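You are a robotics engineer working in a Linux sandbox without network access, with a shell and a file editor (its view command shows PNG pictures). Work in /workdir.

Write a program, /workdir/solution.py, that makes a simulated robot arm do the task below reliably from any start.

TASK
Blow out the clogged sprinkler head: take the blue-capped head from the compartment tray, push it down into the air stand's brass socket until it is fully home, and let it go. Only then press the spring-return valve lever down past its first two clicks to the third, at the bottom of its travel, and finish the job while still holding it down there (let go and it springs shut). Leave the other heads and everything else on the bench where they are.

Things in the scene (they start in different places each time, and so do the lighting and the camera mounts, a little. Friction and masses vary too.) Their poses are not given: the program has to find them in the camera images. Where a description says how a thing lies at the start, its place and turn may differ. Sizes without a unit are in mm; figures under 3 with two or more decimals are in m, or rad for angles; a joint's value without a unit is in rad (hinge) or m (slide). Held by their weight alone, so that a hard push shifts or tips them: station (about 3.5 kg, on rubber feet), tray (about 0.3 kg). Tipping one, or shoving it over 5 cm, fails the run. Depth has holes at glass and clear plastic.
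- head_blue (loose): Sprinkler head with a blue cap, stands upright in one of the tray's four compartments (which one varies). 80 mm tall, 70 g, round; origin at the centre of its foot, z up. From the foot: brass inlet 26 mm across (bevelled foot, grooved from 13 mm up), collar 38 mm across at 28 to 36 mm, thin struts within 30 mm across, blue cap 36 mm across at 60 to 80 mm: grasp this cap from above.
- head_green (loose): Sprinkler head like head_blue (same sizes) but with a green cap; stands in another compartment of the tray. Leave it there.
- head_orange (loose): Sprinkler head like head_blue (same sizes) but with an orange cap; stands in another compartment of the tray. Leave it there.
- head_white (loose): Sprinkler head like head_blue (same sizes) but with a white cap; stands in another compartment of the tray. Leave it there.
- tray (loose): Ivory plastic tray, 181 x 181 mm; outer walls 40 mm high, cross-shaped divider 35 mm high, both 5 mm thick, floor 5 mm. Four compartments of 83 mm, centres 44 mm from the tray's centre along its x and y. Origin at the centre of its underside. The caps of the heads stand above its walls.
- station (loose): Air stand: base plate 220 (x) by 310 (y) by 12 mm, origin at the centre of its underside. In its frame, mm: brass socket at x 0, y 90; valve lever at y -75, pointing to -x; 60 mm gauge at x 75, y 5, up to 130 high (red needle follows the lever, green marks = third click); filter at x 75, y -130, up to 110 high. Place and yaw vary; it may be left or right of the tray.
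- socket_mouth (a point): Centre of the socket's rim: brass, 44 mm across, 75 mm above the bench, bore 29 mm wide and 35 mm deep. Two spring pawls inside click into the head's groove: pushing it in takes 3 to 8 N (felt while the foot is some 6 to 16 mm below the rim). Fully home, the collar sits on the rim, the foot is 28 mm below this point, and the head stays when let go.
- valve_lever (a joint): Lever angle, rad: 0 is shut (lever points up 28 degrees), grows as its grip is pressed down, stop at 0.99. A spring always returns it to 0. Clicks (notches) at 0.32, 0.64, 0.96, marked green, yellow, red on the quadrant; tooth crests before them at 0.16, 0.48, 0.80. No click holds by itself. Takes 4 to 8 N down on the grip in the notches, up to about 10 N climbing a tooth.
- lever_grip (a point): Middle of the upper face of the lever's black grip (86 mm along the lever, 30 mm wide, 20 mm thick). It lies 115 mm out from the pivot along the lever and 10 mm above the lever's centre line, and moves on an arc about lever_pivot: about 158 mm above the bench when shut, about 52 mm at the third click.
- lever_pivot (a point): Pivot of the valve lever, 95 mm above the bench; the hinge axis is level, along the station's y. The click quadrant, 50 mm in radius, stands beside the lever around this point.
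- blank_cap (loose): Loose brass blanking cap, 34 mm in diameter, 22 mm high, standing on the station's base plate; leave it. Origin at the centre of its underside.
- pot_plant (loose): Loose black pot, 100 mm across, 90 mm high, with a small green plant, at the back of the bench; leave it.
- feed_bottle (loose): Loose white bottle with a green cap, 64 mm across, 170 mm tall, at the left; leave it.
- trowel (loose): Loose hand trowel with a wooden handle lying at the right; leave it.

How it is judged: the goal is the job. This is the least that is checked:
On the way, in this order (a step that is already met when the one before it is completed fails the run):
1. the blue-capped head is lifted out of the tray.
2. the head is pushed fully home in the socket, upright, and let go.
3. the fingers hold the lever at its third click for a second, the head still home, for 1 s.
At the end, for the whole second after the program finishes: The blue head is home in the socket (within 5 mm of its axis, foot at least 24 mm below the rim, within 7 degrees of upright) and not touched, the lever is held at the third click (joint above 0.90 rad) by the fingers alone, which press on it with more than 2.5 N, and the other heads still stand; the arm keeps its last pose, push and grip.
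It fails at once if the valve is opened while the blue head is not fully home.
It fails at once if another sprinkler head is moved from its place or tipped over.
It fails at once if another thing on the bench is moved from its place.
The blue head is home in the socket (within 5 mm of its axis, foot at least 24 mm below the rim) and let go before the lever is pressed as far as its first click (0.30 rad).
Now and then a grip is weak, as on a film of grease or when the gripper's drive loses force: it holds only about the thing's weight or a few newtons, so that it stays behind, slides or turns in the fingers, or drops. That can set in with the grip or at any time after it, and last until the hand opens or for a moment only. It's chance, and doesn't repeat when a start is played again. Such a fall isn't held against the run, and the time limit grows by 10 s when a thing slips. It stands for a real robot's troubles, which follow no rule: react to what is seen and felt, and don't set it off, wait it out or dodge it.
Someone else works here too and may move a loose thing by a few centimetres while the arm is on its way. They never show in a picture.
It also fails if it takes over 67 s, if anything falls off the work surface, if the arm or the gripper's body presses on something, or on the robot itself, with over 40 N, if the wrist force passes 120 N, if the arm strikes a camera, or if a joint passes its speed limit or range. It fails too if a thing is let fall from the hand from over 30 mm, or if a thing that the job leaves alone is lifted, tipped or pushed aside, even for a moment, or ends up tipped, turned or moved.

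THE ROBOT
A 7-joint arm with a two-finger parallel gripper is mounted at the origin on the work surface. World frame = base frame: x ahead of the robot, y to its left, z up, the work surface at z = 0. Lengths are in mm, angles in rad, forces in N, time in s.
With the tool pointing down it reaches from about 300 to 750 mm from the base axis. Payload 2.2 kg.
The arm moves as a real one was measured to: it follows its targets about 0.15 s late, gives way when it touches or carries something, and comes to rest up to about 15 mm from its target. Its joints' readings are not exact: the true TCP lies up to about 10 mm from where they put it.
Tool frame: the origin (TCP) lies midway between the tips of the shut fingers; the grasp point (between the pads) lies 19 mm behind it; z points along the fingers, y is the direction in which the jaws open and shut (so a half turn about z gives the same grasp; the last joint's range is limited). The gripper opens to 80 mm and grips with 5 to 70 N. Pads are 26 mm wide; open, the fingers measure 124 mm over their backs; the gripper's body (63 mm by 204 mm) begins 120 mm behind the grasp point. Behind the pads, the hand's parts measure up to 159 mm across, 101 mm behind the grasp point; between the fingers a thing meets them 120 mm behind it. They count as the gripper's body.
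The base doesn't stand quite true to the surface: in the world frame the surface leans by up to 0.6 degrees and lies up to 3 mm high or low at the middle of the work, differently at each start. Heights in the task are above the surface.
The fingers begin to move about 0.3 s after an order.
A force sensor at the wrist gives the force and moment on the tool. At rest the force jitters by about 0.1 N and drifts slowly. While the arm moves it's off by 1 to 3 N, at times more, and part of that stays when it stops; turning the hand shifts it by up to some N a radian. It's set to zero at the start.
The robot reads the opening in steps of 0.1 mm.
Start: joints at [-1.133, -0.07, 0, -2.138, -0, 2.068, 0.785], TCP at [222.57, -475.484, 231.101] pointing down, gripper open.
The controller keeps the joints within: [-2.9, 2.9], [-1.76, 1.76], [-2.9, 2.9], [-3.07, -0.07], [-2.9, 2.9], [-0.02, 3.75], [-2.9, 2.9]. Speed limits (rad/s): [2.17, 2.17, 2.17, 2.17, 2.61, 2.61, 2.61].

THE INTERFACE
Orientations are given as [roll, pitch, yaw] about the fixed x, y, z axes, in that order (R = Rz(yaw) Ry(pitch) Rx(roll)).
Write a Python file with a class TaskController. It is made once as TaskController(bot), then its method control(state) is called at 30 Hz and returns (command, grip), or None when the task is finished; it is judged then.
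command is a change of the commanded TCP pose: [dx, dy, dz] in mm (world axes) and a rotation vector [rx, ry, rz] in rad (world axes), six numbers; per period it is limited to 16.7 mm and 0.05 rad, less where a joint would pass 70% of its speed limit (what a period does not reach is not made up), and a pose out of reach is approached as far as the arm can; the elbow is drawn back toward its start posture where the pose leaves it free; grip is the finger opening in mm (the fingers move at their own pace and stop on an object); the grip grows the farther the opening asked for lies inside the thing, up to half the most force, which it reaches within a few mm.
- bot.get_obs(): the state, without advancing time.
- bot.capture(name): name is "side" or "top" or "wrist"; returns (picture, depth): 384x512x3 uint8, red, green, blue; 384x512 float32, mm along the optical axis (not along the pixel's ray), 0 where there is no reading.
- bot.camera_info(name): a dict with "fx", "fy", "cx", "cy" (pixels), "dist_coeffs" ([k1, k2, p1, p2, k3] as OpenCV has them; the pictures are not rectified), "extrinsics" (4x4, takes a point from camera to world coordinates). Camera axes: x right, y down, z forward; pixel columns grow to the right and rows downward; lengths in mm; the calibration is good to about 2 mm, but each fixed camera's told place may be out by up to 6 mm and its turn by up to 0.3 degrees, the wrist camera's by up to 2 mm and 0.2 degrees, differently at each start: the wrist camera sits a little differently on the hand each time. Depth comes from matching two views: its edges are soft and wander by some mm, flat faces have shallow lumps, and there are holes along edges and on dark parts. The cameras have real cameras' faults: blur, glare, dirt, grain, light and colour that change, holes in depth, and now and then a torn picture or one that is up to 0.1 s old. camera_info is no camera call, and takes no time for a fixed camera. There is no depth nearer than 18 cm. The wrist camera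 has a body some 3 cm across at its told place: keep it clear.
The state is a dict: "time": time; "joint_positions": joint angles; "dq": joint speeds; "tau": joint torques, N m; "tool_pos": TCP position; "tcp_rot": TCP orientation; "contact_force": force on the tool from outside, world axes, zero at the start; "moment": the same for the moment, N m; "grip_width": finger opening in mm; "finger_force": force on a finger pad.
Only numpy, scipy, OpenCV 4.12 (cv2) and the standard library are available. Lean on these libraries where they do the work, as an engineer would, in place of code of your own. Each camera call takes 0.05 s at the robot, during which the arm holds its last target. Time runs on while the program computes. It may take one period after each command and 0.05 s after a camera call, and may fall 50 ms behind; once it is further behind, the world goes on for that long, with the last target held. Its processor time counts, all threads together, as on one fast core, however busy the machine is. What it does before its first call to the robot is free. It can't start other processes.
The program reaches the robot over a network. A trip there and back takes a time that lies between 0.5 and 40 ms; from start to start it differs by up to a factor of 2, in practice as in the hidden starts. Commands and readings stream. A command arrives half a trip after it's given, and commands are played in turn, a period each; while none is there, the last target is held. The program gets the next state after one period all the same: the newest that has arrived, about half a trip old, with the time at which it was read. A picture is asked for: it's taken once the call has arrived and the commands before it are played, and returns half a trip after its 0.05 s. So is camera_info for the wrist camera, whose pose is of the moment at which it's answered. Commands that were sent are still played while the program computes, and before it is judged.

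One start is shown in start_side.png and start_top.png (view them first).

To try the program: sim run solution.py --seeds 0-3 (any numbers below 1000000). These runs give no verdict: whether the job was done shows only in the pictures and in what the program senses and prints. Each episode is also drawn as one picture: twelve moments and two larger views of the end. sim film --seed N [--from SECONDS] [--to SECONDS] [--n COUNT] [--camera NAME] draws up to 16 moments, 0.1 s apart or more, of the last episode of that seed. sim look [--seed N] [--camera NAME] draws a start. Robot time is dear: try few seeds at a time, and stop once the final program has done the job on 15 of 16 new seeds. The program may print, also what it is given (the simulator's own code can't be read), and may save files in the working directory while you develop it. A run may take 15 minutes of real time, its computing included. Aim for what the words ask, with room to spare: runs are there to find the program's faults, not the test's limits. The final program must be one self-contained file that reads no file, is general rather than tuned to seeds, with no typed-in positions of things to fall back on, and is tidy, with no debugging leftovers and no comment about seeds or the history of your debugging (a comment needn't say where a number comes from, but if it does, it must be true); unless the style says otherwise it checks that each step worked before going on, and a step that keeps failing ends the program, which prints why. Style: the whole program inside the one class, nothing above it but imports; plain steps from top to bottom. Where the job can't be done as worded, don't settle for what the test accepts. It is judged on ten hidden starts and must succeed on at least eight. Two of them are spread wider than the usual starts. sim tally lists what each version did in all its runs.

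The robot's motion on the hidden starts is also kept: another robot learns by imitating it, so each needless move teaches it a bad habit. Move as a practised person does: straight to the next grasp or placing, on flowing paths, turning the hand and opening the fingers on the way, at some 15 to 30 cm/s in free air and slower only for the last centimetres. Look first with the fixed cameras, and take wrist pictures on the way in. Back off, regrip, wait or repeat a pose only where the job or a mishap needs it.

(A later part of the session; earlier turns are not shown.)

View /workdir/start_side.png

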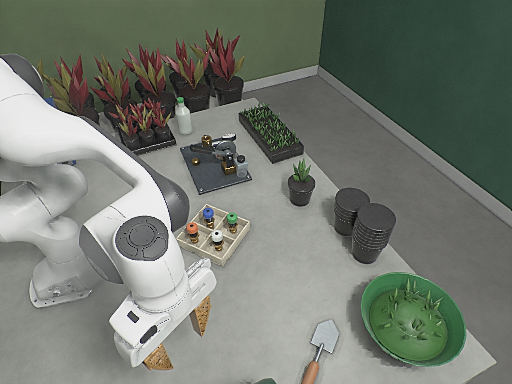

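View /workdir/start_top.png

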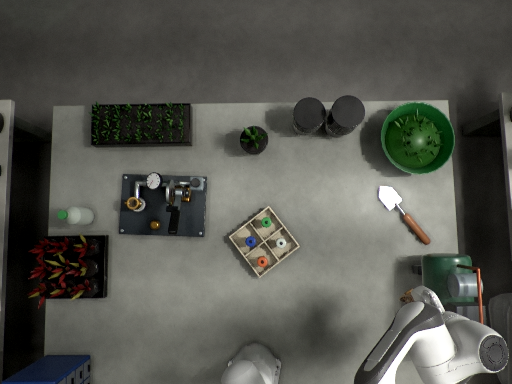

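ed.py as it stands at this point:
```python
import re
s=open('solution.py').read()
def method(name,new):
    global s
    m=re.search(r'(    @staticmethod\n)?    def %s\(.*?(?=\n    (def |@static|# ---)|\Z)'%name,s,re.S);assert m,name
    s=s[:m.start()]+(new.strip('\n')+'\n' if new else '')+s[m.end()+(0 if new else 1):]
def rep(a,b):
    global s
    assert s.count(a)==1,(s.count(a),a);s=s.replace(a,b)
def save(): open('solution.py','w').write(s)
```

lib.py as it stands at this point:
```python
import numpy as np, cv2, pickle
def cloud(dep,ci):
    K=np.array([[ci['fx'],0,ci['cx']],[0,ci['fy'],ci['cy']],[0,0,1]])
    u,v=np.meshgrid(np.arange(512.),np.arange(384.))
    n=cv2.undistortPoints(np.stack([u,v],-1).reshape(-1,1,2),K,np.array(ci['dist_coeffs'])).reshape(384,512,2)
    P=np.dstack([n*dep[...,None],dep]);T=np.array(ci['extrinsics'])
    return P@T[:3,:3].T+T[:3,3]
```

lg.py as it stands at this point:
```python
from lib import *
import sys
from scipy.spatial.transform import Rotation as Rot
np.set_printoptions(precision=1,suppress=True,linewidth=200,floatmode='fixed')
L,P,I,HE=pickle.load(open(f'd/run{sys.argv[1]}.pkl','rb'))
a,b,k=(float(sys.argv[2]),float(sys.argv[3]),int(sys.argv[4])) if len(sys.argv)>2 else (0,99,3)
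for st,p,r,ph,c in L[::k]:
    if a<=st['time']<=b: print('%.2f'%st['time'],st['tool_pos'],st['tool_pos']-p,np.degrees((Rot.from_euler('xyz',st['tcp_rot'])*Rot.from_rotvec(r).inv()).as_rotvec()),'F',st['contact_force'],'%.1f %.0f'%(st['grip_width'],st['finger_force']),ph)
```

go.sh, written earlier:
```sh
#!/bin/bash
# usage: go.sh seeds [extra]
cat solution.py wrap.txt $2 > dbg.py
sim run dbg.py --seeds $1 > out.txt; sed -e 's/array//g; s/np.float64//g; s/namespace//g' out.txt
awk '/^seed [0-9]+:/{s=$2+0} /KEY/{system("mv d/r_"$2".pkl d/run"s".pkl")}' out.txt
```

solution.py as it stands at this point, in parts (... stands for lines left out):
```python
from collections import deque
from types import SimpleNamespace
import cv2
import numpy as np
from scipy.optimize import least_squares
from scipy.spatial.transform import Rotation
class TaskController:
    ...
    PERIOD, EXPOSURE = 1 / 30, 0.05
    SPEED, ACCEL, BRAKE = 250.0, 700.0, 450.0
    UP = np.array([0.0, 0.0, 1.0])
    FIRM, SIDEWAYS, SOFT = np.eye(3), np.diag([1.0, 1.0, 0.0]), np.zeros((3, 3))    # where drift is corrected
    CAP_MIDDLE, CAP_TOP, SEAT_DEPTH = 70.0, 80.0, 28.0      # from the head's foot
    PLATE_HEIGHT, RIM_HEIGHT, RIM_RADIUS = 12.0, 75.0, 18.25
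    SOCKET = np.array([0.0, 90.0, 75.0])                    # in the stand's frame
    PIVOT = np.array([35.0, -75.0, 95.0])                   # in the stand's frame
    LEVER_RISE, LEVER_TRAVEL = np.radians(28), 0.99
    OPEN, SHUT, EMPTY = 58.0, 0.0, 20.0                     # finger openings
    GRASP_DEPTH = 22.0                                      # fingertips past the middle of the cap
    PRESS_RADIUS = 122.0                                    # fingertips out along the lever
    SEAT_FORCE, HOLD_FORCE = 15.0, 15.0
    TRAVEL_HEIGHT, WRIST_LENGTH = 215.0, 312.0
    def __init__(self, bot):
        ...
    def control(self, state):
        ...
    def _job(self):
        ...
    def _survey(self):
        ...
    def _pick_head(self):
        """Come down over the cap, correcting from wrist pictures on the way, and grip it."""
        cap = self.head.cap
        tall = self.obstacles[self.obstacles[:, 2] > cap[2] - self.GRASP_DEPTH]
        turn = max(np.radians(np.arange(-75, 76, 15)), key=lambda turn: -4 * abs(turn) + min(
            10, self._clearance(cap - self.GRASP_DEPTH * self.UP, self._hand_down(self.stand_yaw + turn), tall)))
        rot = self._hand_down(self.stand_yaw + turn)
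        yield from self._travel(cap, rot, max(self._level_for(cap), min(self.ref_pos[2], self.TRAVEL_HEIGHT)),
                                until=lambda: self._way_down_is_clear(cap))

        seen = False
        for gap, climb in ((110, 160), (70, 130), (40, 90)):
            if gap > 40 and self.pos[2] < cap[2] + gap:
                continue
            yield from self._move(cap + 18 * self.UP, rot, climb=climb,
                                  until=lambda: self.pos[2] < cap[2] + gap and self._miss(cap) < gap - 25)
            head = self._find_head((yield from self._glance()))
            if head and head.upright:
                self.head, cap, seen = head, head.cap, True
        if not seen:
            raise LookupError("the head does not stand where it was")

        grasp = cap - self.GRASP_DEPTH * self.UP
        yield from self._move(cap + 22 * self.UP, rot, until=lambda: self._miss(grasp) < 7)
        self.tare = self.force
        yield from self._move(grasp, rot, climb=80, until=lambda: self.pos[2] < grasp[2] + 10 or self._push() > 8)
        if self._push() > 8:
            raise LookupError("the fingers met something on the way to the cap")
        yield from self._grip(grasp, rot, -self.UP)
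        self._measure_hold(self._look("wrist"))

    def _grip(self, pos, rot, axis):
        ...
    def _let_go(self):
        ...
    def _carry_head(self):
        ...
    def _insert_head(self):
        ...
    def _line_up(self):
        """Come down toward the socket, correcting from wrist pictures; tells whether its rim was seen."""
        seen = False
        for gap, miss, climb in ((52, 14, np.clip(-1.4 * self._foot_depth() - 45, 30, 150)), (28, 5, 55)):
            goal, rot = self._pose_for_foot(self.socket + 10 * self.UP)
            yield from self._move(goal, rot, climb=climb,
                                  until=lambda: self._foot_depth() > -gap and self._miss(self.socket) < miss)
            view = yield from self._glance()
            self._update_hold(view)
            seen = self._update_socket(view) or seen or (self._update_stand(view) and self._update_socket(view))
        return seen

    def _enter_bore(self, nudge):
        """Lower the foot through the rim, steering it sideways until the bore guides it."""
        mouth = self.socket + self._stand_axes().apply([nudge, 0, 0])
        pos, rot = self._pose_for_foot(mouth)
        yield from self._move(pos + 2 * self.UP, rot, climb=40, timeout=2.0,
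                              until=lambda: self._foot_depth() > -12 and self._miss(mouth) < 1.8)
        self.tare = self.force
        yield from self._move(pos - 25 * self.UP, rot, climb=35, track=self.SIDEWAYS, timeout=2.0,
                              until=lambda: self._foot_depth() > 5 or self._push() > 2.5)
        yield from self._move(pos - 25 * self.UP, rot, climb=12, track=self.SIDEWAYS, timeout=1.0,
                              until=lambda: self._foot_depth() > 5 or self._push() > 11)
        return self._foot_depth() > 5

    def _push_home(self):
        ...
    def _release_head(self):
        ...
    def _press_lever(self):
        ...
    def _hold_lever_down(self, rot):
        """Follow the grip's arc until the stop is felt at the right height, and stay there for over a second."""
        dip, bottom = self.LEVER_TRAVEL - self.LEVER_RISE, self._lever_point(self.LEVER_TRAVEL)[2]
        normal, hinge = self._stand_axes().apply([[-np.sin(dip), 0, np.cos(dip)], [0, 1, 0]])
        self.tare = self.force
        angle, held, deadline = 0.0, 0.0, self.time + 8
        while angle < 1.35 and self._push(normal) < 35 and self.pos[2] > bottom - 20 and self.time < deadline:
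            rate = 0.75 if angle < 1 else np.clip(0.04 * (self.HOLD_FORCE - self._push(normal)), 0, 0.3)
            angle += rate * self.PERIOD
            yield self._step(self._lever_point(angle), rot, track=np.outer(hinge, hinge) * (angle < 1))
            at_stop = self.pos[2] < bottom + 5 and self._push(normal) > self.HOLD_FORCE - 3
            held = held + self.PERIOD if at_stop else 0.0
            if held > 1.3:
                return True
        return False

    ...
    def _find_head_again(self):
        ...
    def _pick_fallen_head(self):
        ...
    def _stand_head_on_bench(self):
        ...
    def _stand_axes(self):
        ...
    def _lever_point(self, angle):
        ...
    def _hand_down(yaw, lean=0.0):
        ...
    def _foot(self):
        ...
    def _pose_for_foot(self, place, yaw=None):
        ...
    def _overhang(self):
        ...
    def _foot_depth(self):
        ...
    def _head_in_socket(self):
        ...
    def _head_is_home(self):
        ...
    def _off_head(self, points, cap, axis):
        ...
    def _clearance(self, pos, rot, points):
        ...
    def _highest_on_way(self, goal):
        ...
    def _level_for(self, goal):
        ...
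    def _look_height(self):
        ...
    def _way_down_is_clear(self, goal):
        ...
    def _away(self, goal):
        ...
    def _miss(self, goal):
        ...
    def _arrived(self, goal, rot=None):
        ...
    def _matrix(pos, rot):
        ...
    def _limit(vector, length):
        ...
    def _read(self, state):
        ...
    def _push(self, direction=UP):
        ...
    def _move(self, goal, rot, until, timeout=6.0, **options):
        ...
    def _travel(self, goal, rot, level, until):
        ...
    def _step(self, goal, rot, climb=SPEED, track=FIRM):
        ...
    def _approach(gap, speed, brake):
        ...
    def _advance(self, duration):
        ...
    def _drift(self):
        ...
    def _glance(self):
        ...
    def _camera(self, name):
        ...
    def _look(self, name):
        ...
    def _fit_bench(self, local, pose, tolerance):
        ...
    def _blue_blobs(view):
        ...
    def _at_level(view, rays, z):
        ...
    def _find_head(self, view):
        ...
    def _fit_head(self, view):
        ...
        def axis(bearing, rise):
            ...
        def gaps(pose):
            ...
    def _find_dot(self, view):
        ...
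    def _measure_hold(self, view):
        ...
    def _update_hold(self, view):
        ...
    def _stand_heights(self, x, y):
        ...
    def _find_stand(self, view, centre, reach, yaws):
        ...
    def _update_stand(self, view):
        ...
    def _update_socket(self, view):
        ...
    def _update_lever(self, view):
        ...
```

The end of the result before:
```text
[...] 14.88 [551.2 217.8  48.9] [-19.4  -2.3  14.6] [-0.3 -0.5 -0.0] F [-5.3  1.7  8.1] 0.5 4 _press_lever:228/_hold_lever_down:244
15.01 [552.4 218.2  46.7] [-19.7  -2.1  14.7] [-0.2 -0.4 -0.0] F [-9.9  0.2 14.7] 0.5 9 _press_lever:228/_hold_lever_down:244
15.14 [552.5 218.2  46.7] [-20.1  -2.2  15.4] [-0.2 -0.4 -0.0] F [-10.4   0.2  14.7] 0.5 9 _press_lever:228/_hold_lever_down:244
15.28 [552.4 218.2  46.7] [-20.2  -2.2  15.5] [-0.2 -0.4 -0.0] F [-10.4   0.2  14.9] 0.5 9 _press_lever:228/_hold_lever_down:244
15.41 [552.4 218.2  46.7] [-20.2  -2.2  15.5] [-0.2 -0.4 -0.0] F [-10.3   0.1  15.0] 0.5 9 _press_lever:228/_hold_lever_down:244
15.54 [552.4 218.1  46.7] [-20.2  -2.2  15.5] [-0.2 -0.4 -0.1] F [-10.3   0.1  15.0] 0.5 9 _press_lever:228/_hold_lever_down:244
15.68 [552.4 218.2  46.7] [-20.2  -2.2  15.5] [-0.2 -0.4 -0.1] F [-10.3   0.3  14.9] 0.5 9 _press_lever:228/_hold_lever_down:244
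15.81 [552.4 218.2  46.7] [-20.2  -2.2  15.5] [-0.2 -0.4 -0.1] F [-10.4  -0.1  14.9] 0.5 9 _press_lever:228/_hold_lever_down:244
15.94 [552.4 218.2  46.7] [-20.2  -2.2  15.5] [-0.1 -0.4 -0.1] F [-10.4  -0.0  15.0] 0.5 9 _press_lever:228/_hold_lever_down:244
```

```bash
cd /workdir; cat > e2.py <<'E'
from ed import *
rep('''        seen = False
        for gap, miss, climb in ((52, 14, np.clip(-1.4 * self._foot_depth() - 45, 30, 150)), (28, 5, 55)):
''','''        yield from self._move(*self._pose_for_foot(self.socket), climb=150, until=lambda: self._foot_depth() > -85)
        seen = False
        for gap, miss, climb in ((50, 14, np.clip(-self._foot_depth() - 15, 30, 70)), (28, 5, 55)):
''')
rep("pos + 2 * self.UP, rot, climb=40","pos + 3 * self.UP, rot, climb=40")
rep("angle < 1.35","angle < 1.45")
save()
E
python3 e2.py
cat > inj.txt <<'E'

_W=TaskController
class TaskController(_W):
    t0=None;over=False
    def _survey(s):
        _W._survey(s)
        if 'shift' in MODE:
            s.head.cap=s.head.cap+[25,-28,0];s.socket=s.socket+[-30,28,0];s.pivot=s.pivot+[-5,40,0];s.stand_yaw+=.14
    def control(s,st):
        r=_W.control(s,st)
        if r is None: return r
        ph=s.LOG[-1][3]
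        if s.t0 is None and s.hold:
            if 'stay' in MODE and 'carry' in ph: s.t0=s.time;s.dur=.45
            if 'drop' in MODE and ('carry' in ph or 'line' in ph) and s._away(s.socket)<DIST: s.t0=s.time;s.dur=.25
            if 'push' in MODE and 'enter' in ph and s._foot_depth()>-3: s.t0=s.time;s.dur=9
        if s.t0 and s.opening>40: s.over=True
        if s.t0 and not s.over and s.time<s.t0+s.dur: return r[0],(36.2 if 'push' in MODE else 38)
        return r
E
cat > inj.sh <<'E'
#!/bin/bash
(cat inj.txt; echo "MODE='$2';DIST=${3:-0}") > inj_.txt; ./go.sh $1 inj_.txt
E
chmod +x inj.sh; ./inj.sh 5 push,shift; ./inj.sh 8 stay; ./inj.sh 3 drop 480
```

```text
seed 5: ran (14.35 s, 0.27 s of it while the program computed)
  peaks (forces smoothed over 0.04 s; joint_speed as a share of its limit): {'wrist_N': 3.08, 'joint_speed': 0.41}
  printed:
    0.11 _find_head (([ 637.61, -195.71,   64.13]), 73.9, True)
    0.11 _find_stand (True, 4.4, (([612.4 , 211.63,  68.29]), -8))
    2.58 _find_head (([ 645.94, -201.53,   75.41]), 74.9, True)
    2.73 _find_head (([ 645.11, -201.65,   76.74]), 75.0, True)
    3.35 _find_head (([ 644.62, -201.  ,   76.82]), 74.9, True)
    4.77 _measure_hold ((cap=([  0.73,  -0.12, -22.54]), turn=(0.008973661677147226)), ([ -1.64,   0.03, -22.34]))
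    7.05 _update_hold (([  0.73,  -0.45, -22.11]), 0.5, 0.93, '0.007 -0.5')
    7.05 _update_socket (True, ([619.53, 204.39,  79.72]), ([656.22,  48.12,  99.72]))
    7.97 _update_hold (([  0.73,   0.03, -22.11]), 0.5, 0.94, '0.007 -0.5')
    7.97 _update_socket (True, ([618.99, 206.45,  80.31]), ([655.69,  50.18, 100.31]))
    8.32 _update_hold (([  0.73,   0.03, -22.11]), 0.5, 0.94, '0.004 -0.5')
    8.32 _update_socket (True, ([619.25, 206.55,  79.59]), ([655.94,  50.29,  99.59]))
    10.04 _update_hold (([  0.73,   3.21, -43.38]), 0.5, 0.76, '0.004 -0.5')
    10.5 s: the head is not home.
    11.56 _find_head (([776.5 , 169.43,  29.39]), 23.4, False)
    12.71 _find_head (([781.04, 165.43,  30.2 ]), 24.1, False)
    12.96 _find_head (([781.14, 165.48,  30.28]), 24.1, False)
    12.96 _fit_head (([781.51, 164.93,  24.43]), ([-1.  ,  0.01,  0.09]))
    Gave up: the head has fallen where the fingers cannot reach it.
    KEY 464.87 [735.05 168.98 147.58] [-0.18 -0.78 -0.39]
seed 5 drawn, picture: /workdir/pics/film_28_5.png
1 run
seed 8: ran (10.27 s, 0.25 s of it while the program computed)
  peaks (forces smoothed over 0.04 s; joint_speed as a share of its limit): {'wrist_N': 2.34, 'joint_speed': 0.27}
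  printed:
    0.10 _find_head (([493.81, 125.13,  74.95]), 71.6, True)
    0.10 _find_stand (True, 5.1, (([ 476.34, -128.51,   79.24]), 8))
    3.24 _find_head (([501.9 , 126.82,  79.3 ]), 75.0, True)
    3.46 _find_head (([501.63, 127.26,  79.17]), 74.9, True)
    3.67 _find_head (([501.03, 127.65,  79.01]), 74.8, True)
    4.89 _measure_hold ((cap=([  0.21,  -0.92, -23.77]), turn=(0.013003144775022946)), ([ -1.81,  -0.1 , -23.78]))
    5.9 s: the head slipped out of the fingers.
    7.31 _find_head (([543.54, 166.76,  61.83]), 57.2, False)
    8.67 _find_head (([543.42, 171.13,  61.14]), 56.5, False)
    8.88 _find_head (([543.32, 171.25,  61.25]), 56.6, False)
    8.88 _fit_head (([545.12, 172.22,  58.52]), ([-0.65, -0.47, -0.59]))
    Gave up: the head has fallen where the fingers cannot reach it.
    KEY 488.86 [500.28 162.49 151.27] [ 1.69  0.29 -0.05]
seed 8 drawn, picture: /workdir/pics/film_29_8.png
1 run
seed 3: ran (9.27 s, 0.23 s of it while the program computed)
  peaks (forces smoothed over 0.04 s; joint_speed as a share of its limit): {'wrist_N': 2.41, 'joint_speed': 0.29}
  printed:
    0.10 _find_head (([ 475.93, -312.35,   73.86]), 74.9, True)
    0.10 _find_stand (True, 5.2, (([443.46, 404.14,  73.43]), 4))
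    1.71 _find_head (([ 476.29, -315.7 ,   75.52]), 75.1, True)
    1.96 _find_head (([ 476.3 , -315.38,   75.7 ]), 75.1, True)
    2.21 _find_head (([ 476.87, -315.01,   75.78]), 75.1, True)
    3.46 _measure_hold ((cap=([  0.58,  -1.02, -23.2 ]), turn=(0.005329712391315239)), ([ -1.11,  -1.07, -23.13]))
    5.9 s: the head slipped out of the fingers.
    6.82 _find_head (([470.76, 136.26,  25.14]), 23.4, False)
    7.90 _find_head (([471.59, 138.45,  24.67]), 23.5, False)
    7.90 _fit_head (([471.55, 139.64,  18.72]), ([-0.09, -1.  , -0.01]))
    Gave up: the head has fallen where the fingers cannot reach it.
    KEY 464.74 [425.26 132.69 147.72] [-0.78 -0.2  -0.01]
seed 3 drawn, picture: /workdir/pics/film_30_3.png
1 run
```

```bash
cd /workdir; cat > v8.py <<'E'
from lib import *
R=[]
for s,k in((5,8),(5,-1),(8,-1),(3,-1),(5,7),(8,5)):
    L,P,I,HE=pickle.load(open(f'd/run{s}.pkl','rb'));R.append(P[k][3][0][...,::-1])
cv2.imwrite('a.png',np.vstack([np.hstack(R[:3]),np.hstack(R[3:])]))
E
python3 v8.py; for s in 3 5 8; do cp d/run$s.pkl d/fall$s.pkl; done; python3 lg.py 5 8.6 11.6 3; python3 lg.py 8 4.8 7.3 2; sim film --seed 5 --from 8.9 --to 11.3 --n 12 --camera wrist;  sim film --seed 8 --from 5.0 --to 6.7 --n 12 --camera wrist
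```

View /workdir/a.png

```text
8.69 [620.1 207.3 137.5] [1.8 0.8 8.1] [-0.4 -0.8 -1.3] F [ 0.3 -0.6 -0.8] 32.6 35 _insert_head:158/_enter_bore:189
8.79 [619.3 206.2 132.9] [ 1.0 -0.4  7.0] [-0.5 -0.8 -1.1] F [ 0.3 -0.5 -0.5] 32.6 35 _insert_head:158/_enter_bore:189
8.89 [619.0 205.6 128.9] [ 0.7 -1.0  6.5] [-0.5 -0.9 -1.1] F [-0.1 -0.6 -0.4] 32.6 35 _insert_head:158/_enter_bore:189
8.99 [619.1 205.9 125.6] [ 0.8 -0.7  6.7] [-0.6 -1.0 -1.0] F [-0.4 -0.8 -0.3] 32.6 35 _insert_head:158/_enter_bore:189
9.09 [619.2 206.7 122.4] [0.8 0.1 7.2] [-0.6 -1.0 -0.9] F [-0.5 -0.2 -0.2] 32.6 35 _insert_head:159/_push_home:201
9.19 [620.0 207.3 120.3] [1.7 0.7 9.1] [-0.6 -1.2 -0.9] F [-0.1 -0.3  3.4] 33.9 6 _insert_head:159/_push_home:201
9.29 [620.4 206.9 119.0] [ 2.0  0.3 11.8] [-0.7 -1.3 -0.9] F [-0.1 -0.6  1.0] 35.9 0 _insert_head:159/_push_home:201
9.39 [619.3 206.2 113.6] [ 1.0 -0.4 10.4] [-0.8 -1.2 -0.9] F [-0.3 -0.3 -0.1] 36.2 0 _insert_head:159/_push_home:201
9.49 [619.2 206.0 107.7] [ 0.9 -0.5  8.5] [-0.8 -1.1 -0.9] F [-0.3 -0.3  0.4] 36.2 0 _insert_head:159/_push_home:201
9.59 [619.8 206.5 103.4] [ 1.5 -0.1  8.2] [-0.8 -1.2 -0.8] F [-0.5 -0.3  1.0] 36.2 0 _insert_head:159/_push_home:201
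9.69 [620.0 206.6  99.9] [1.7 0.0 8.7] [-0.9 -1.2 -0.8] F [ 0.1 -0.0  0.9] 36.2 0 _insert_head:159/_push_home:201
9.79 [620.1 206.4  96.4] [ 1.8 -0.1  9.2] [-0.9 -1.2 -0.8] F [ 0.2 -0.4  0.7] 36.2 0 _insert_head:159/_push_home:201
9.89 [620.0 206.2  92.4] [ 1.7 -0.4  9.2] [-0.9 -1.3 -0.8] F [-0.4  0.4  0.9] 36.2 0 _insert_head:159/_push_home:201
9.99 [620.1 206.2  88.3] [ 1.6 -0.4  8.4] [-1.0 -1.3 -0.8] F [-0.0 -0.0  0.6] 36.2 0 _release_head:207/_let_go:142
10.14 [620.2 206.2  82.7] [ 0.9 -0.2  0.3] [-1.0 -1.3 -0.8] F [0.0 0.3 0.3] 36.2 0 _release_head:207/_let_go:142
10.24 [620.7 206.0  81.2] [ 0.8 -0.2 -3.5] [-1.0 -1.4 -0.7] F [-0.3  0.2  0.1] 36.2 0 _release_head:207/_let_go:142
10.34 [621.3 205.9  81.5] [ 1.2 -0.3 -4.3] [-1.0 -1.4 -0.7] F [-0.3  0.3  0.4] 36.2 1 _release_head:207/_let_go:142
10.44 [622.0 205.2  81.9] [ 2.0 -1.0 -4.2] [-1.0 -1.5 -0.7] F [-0.4 -0.1  0.1] 42.3 0 _release_head:207/_let_go:142
10.54 [622.9 204.7  82.4] [ 2.8 -1.5 -6.2] [-1.0 -1.6 -0.7] F [-0.1 -0.3  0.1] 51.9 0 _find_head_again:259
10.64 [623.3 204.8  82.9] [  3.2  -1.4 -15.2] [-1.0 -1.6 -0.7] F [-0.2 -0.2 -0.6] 57.2 0 _find_head_again:259
10.74 [624.6 206.1  86.3] [  4.5  -0.1 -28.4] [-0.8 -1.9 -0.7] F [-0.2  0.1 -1.3] 58.0 0 _find_head_again:259
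10.84 [628.4 208.2  96.6] [  8.3   2.0 -37.8] [-0.5 -2.7 -0.6] F [ 0.1  0.0 -1.9] 58.0 0 _find_head_again:259
10.94 [630.5 208.8 114.6] [ 10.4   2.6 -35.8] [-0.2 -3.3 -0.6] F [ 0.3 -0.4 -0.9] 58.0 0 _find_head_again:259
11.04 [628.0 207.5 136.3] [  7.9   1.4 -26.5] [-0.1 -3.4 -0.5] F [-0.1 -0.2  1.5] 58.0 0 _find_head_again:259
11.14 [623.4 206.1 155.0] [  3.3  -0.1 -16.9] [-0.1 -3.3 -0.5] F [0.7 0.3 1.0] 58.0 0 _find_head_again:259
11.24 [619.6 205.5 166.7] [ -0.5  -0.7 -11.4] [-0.1 -3.1 -0.5] F [-0.1 -0.2  0.7] 58.0 0 _find_head_again:259
11.34 [618.0 205.3 172.2] [-2.1 -0.9 -9.5] [-0.1 -2.9 -0.4] F [-0.6 -0.6  0.1] 58.0 0 _find_head_again:259
11.44 [618.6 205.2 175.9] [-1.5 -1.0 -7.6] [-0.1 -2.8 -0.4] F [-0.2 -0.3 -0.4] 58.0 0 _find_head_again:259
11.59 [620.1 205.3 182.6] [-1.9 -0.3 -0.7] [-0.1 -2.4 -0.4] F [ 0.3 -0.0  0.4] 58.0 0 _find_head_again:275/_travel:461
4.84 [502.2 127.7  55.2] [ 1.2  0.1 -2.6] [-0.2 -0.3  0.1] F [0.6 0.6 2.3] 32.6 35 _carry_head:147/_travel:460
4.96 [502.7 127.9  55.2] [ 1.6  0.3 -6.5] [-0.3 -0.4  0.2] F [0.7 0.3 1.2] 32.5 35 _carry_head:147/_travel:460
5.03 [502.7 127.9  55.3] [  1.7   0.3 -13.4] [-0.3 -0.4  0.2] F [ 1.0  0.2 -0.7] 32.5 35 _carry_head:147/_travel:460
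5.09 [503.1 127.8  55.9] [  2.0   0.1 -22.9] [-0.4 -0.5  0.2] F [ 0.7  0.3 -1.5] 32.5 35 _carry_head:147/_travel:460
5.16 [504.5 127.6  58.4] [  3.5   0.7 -32.8] [-0.4 -1.0  0.2] F [ 1.2 -0.1 -2.3] 32.5 35 _carry_head:147/_travel:461
5.22 [507.7 127.6  64.3] [  7.1   4.5 -39.0] [-0.4 -1.9  0.2] F [ 1.5  0.3 -2.3] 33.9 6 _carry_head:147/_travel:461
5.29 [510.9 127.5  74.1] [ 11.0  11.4 -40.8] [-0.4 -2.8  0.1] F [ 1.0  1.1 -1.8] 36.9 0 _carry_head:147/_travel:461
5.36 [511.5 125.7  87.2] [ 12.5  19.5 -38.6] [-0.6 -3.2 -0.4] F [ 0.9  0.2 -1.1] 37.7 0 _carry_head:147/_travel:461
5.42 [509.8 121.1 102.2] [ 12.1  27.7 -33.3] [-0.9 -3.3 -0.9] F [ 1.1  0.4 -0.3] 37.9 0 _carry_head:147/_travel:461
5.49 [507.2 113.3 117.6] [ 10.8  34.2 -26.2] [-1.1 -3.1 -1.2] F [0.8 1.2 0.3] 37.9 0 _carry_head:147/_travel:461
5.56 [504.1 102.3 131.4] [  9.2  38.1 -19.9] [-1.3 -2.9 -1.3] F [0.4 0.7 1.3] 38.1 0 _carry_head:147/_travel:461
5.62 [500.5  89.0 142.0] [  7.0  40.1 -15.7] [-1.5 -2.8 -1.4] F [1.3 0.8 1.7] 38.1 0 _carry_head:147/_travel:461
5.69 [496.8  74.5 149.2] [  4.8  41.3 -13.8] [-1.5 -2.6 -1.4] F [0.4 0.6 0.1] 36.9 0 _carry_head:147/_travel:461
5.76 [493.6  59.7 154.2] [  3.3  42.6 -13.1] [-1.5 -2.4 -1.4] F [0.7 0.1 0.0] 31.9 0 _carry_head:147/_travel:461
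5.83 [491.5  45.0 158.2] [  2.7  44.1 -12.2] [-1.5 -2.2 -1.4] F [1.5 1.5 0.1] 25.6 0 _carry_head:147/_travel:461
5.89 [490.3  29.9 162.2] [  3.0  44.7 -10.5] [-1.5 -2.1 -1.3] F [ 0.6  0.8 -0.2] 19.0 0 _find_head_again:256/_let_go:142
5.96 [489.3  14.1 166.2] [ 3.3 41.5 -8.3] [-1.4 -2.0 -1.3] F [ 1.6  0.4 -0.3] 12.3 0 _find_head_again:256/_let_go:142
6.03 [488.1  -2.0 169.7] [ 2.9 34.9 -6.0] [-1.4 -2.0 -1.2] F [ 1.5 -0.9 -0.2] 5.7 0 _find_head_again:256/_let_go:142
6.09 [486.6 -17.3 172.6] [ 2.0 26.1 -3.8] [-1.3 -1.9 -1.3] F [ 0.4 -1.4  0.3] 1.4 0 _find_head_again:256/_let_go:142
6.16 [485.1 -29.8 174.7] [ 0.9 17.1 -1.8] [-1.2 -1.9 -1.3] F [ 1.4 -1.0  0.3] 0.5 0 _find_head_again:256/_let_go:142
6.22 [483.8 -38.4 175.9] [-0.3  8.9 -0.2] [-1.2 -1.8 -1.2] F [ 0.6 -1.0  0.7] 1.6 0 _find_head_again:256/_let_go:142
6.29 [483.0 -43.0 176.2] [-1.4  1.6  1.1] [-1.1 -1.8 -1.2] F [ 0.8 -1.0  0.2] 6.7 0 _find_head_again:256/_let_go:142
6.36 [482.5 -44.1 176.0] [-2.4 -5.2  2.1] [-1.1 -1.8 -1.1] F [ 1.4 -0.1  0.1] 12.9 0 _find_head_again:256/_let_go:142
6.42 [481.9 -43.3 175.3] [ -3.8 -12.3   2.6] [-1.1 -1.7 -1.0] F [ 1.0 -0.4  0.2] 19.5 0 _find_head_again:256/_let_go:142
6.49 [481.3 -40.5 174.5] [ -5.1 -16.3   2.4] [-1.1 -1.6 -0.7] F [ 1.1 -1.3  0.4] 26.1 0 _find_head_again:256/_let_go:142
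6.56 [480.9 -34.4 173.8] [ -6.0 -15.6   1.9] [-1.0 -1.5 -0.2] F [ 1.3 -0.7 -0.5] 32.8 0 _find_head_again:256/_let_go:142
6.62 [480.8 -26.1 173.2] [ -6.5 -11.4   1.5] [-0.9 -1.5  0.5] F [1.5 1.1 0.3] 39.4 0 _find_head_again:256/_let_go:142
6.69 [481.0 -17.9 173.0] [-6.5 -5.6  1.4] [-0.8 -1.4  0.9] F [ 1.4  1.1 -0.8] 46.1 0 _find_head_again:259
6.76 [481.2 -11.6 173.0] [-6.3  0.9  1.4] [-0.9 -1.4  1.1] F [1.4 1.7 0.1] 52.8 0 _find_head_again:259
6.83 [481.3  -7.9 173.0] [-6.2  4.9  1.4] [-0.9 -1.5  1.2] F [1.0 1.4 0.0] 56.7 0 _find_head_again:259
6.89 [481.3  -7.3 173.0] [-6.2  5.7  1.3] [-0.9 -1.5  1.2] F [1.1 0.2 0.2] 57.7 0 _find_head_again:259
6.96 [481.3  -8.1 172.9] [-6.2  4.9  1.3] [-0.9 -1.4  1.1] F [1.0 0.2 0.3] 58.0 0 _find_head_again:259
7.03 [481.1  -9.1 172.6] [-6.3  4.0  0.9] [-0.9 -1.4  1.0] F [1.2 0.3 0.1] 58.0 0 _find_head_again:259
7.09 [480.9  -9.7 172.0] [-6.5  3.4  0.3] [-0.8 -1.3  0.9] F [ 0.8  0.2 -0.1] 58.0 0 _find_head_again:259
7.16 [481.1 -10.0 171.5] [-6.3  3.1 -0.1] [-0.8 -1.3  0.8] F [ 0.9  0.3 -0.1] 58.0 0 _find_head_again:259
7.22 [482.0 -10.2 171.5] [-5.4  2.9 -0.2] [-0.8 -1.3  0.8] F [ 0.7  0.4 -0.3] 58.0 0 _find_head_again:259
picture: /workdir/pics/part_0_5.png
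picture: /workdir/pics/part_1_8.png
```

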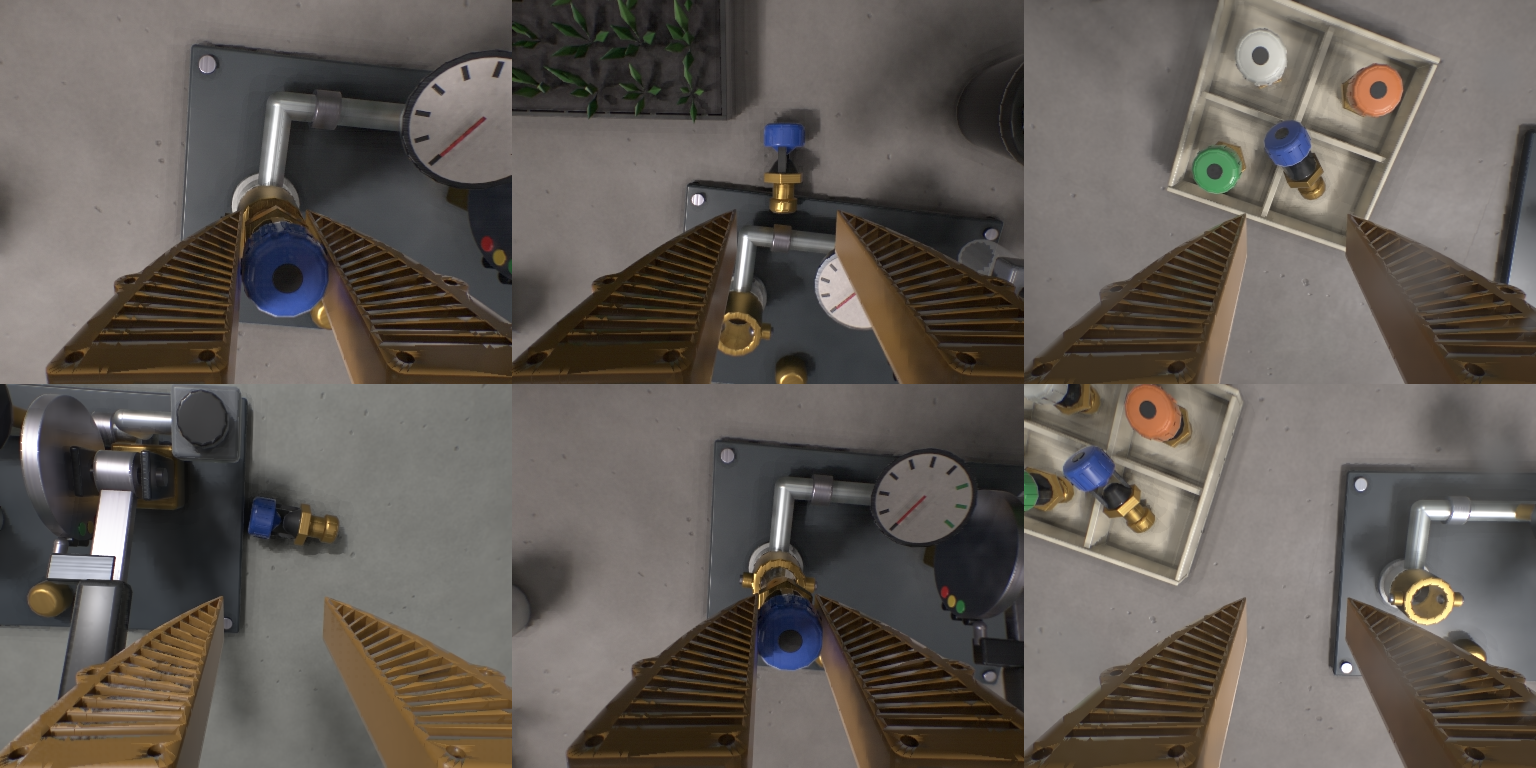

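View /workdir/pics/part_0_5.png

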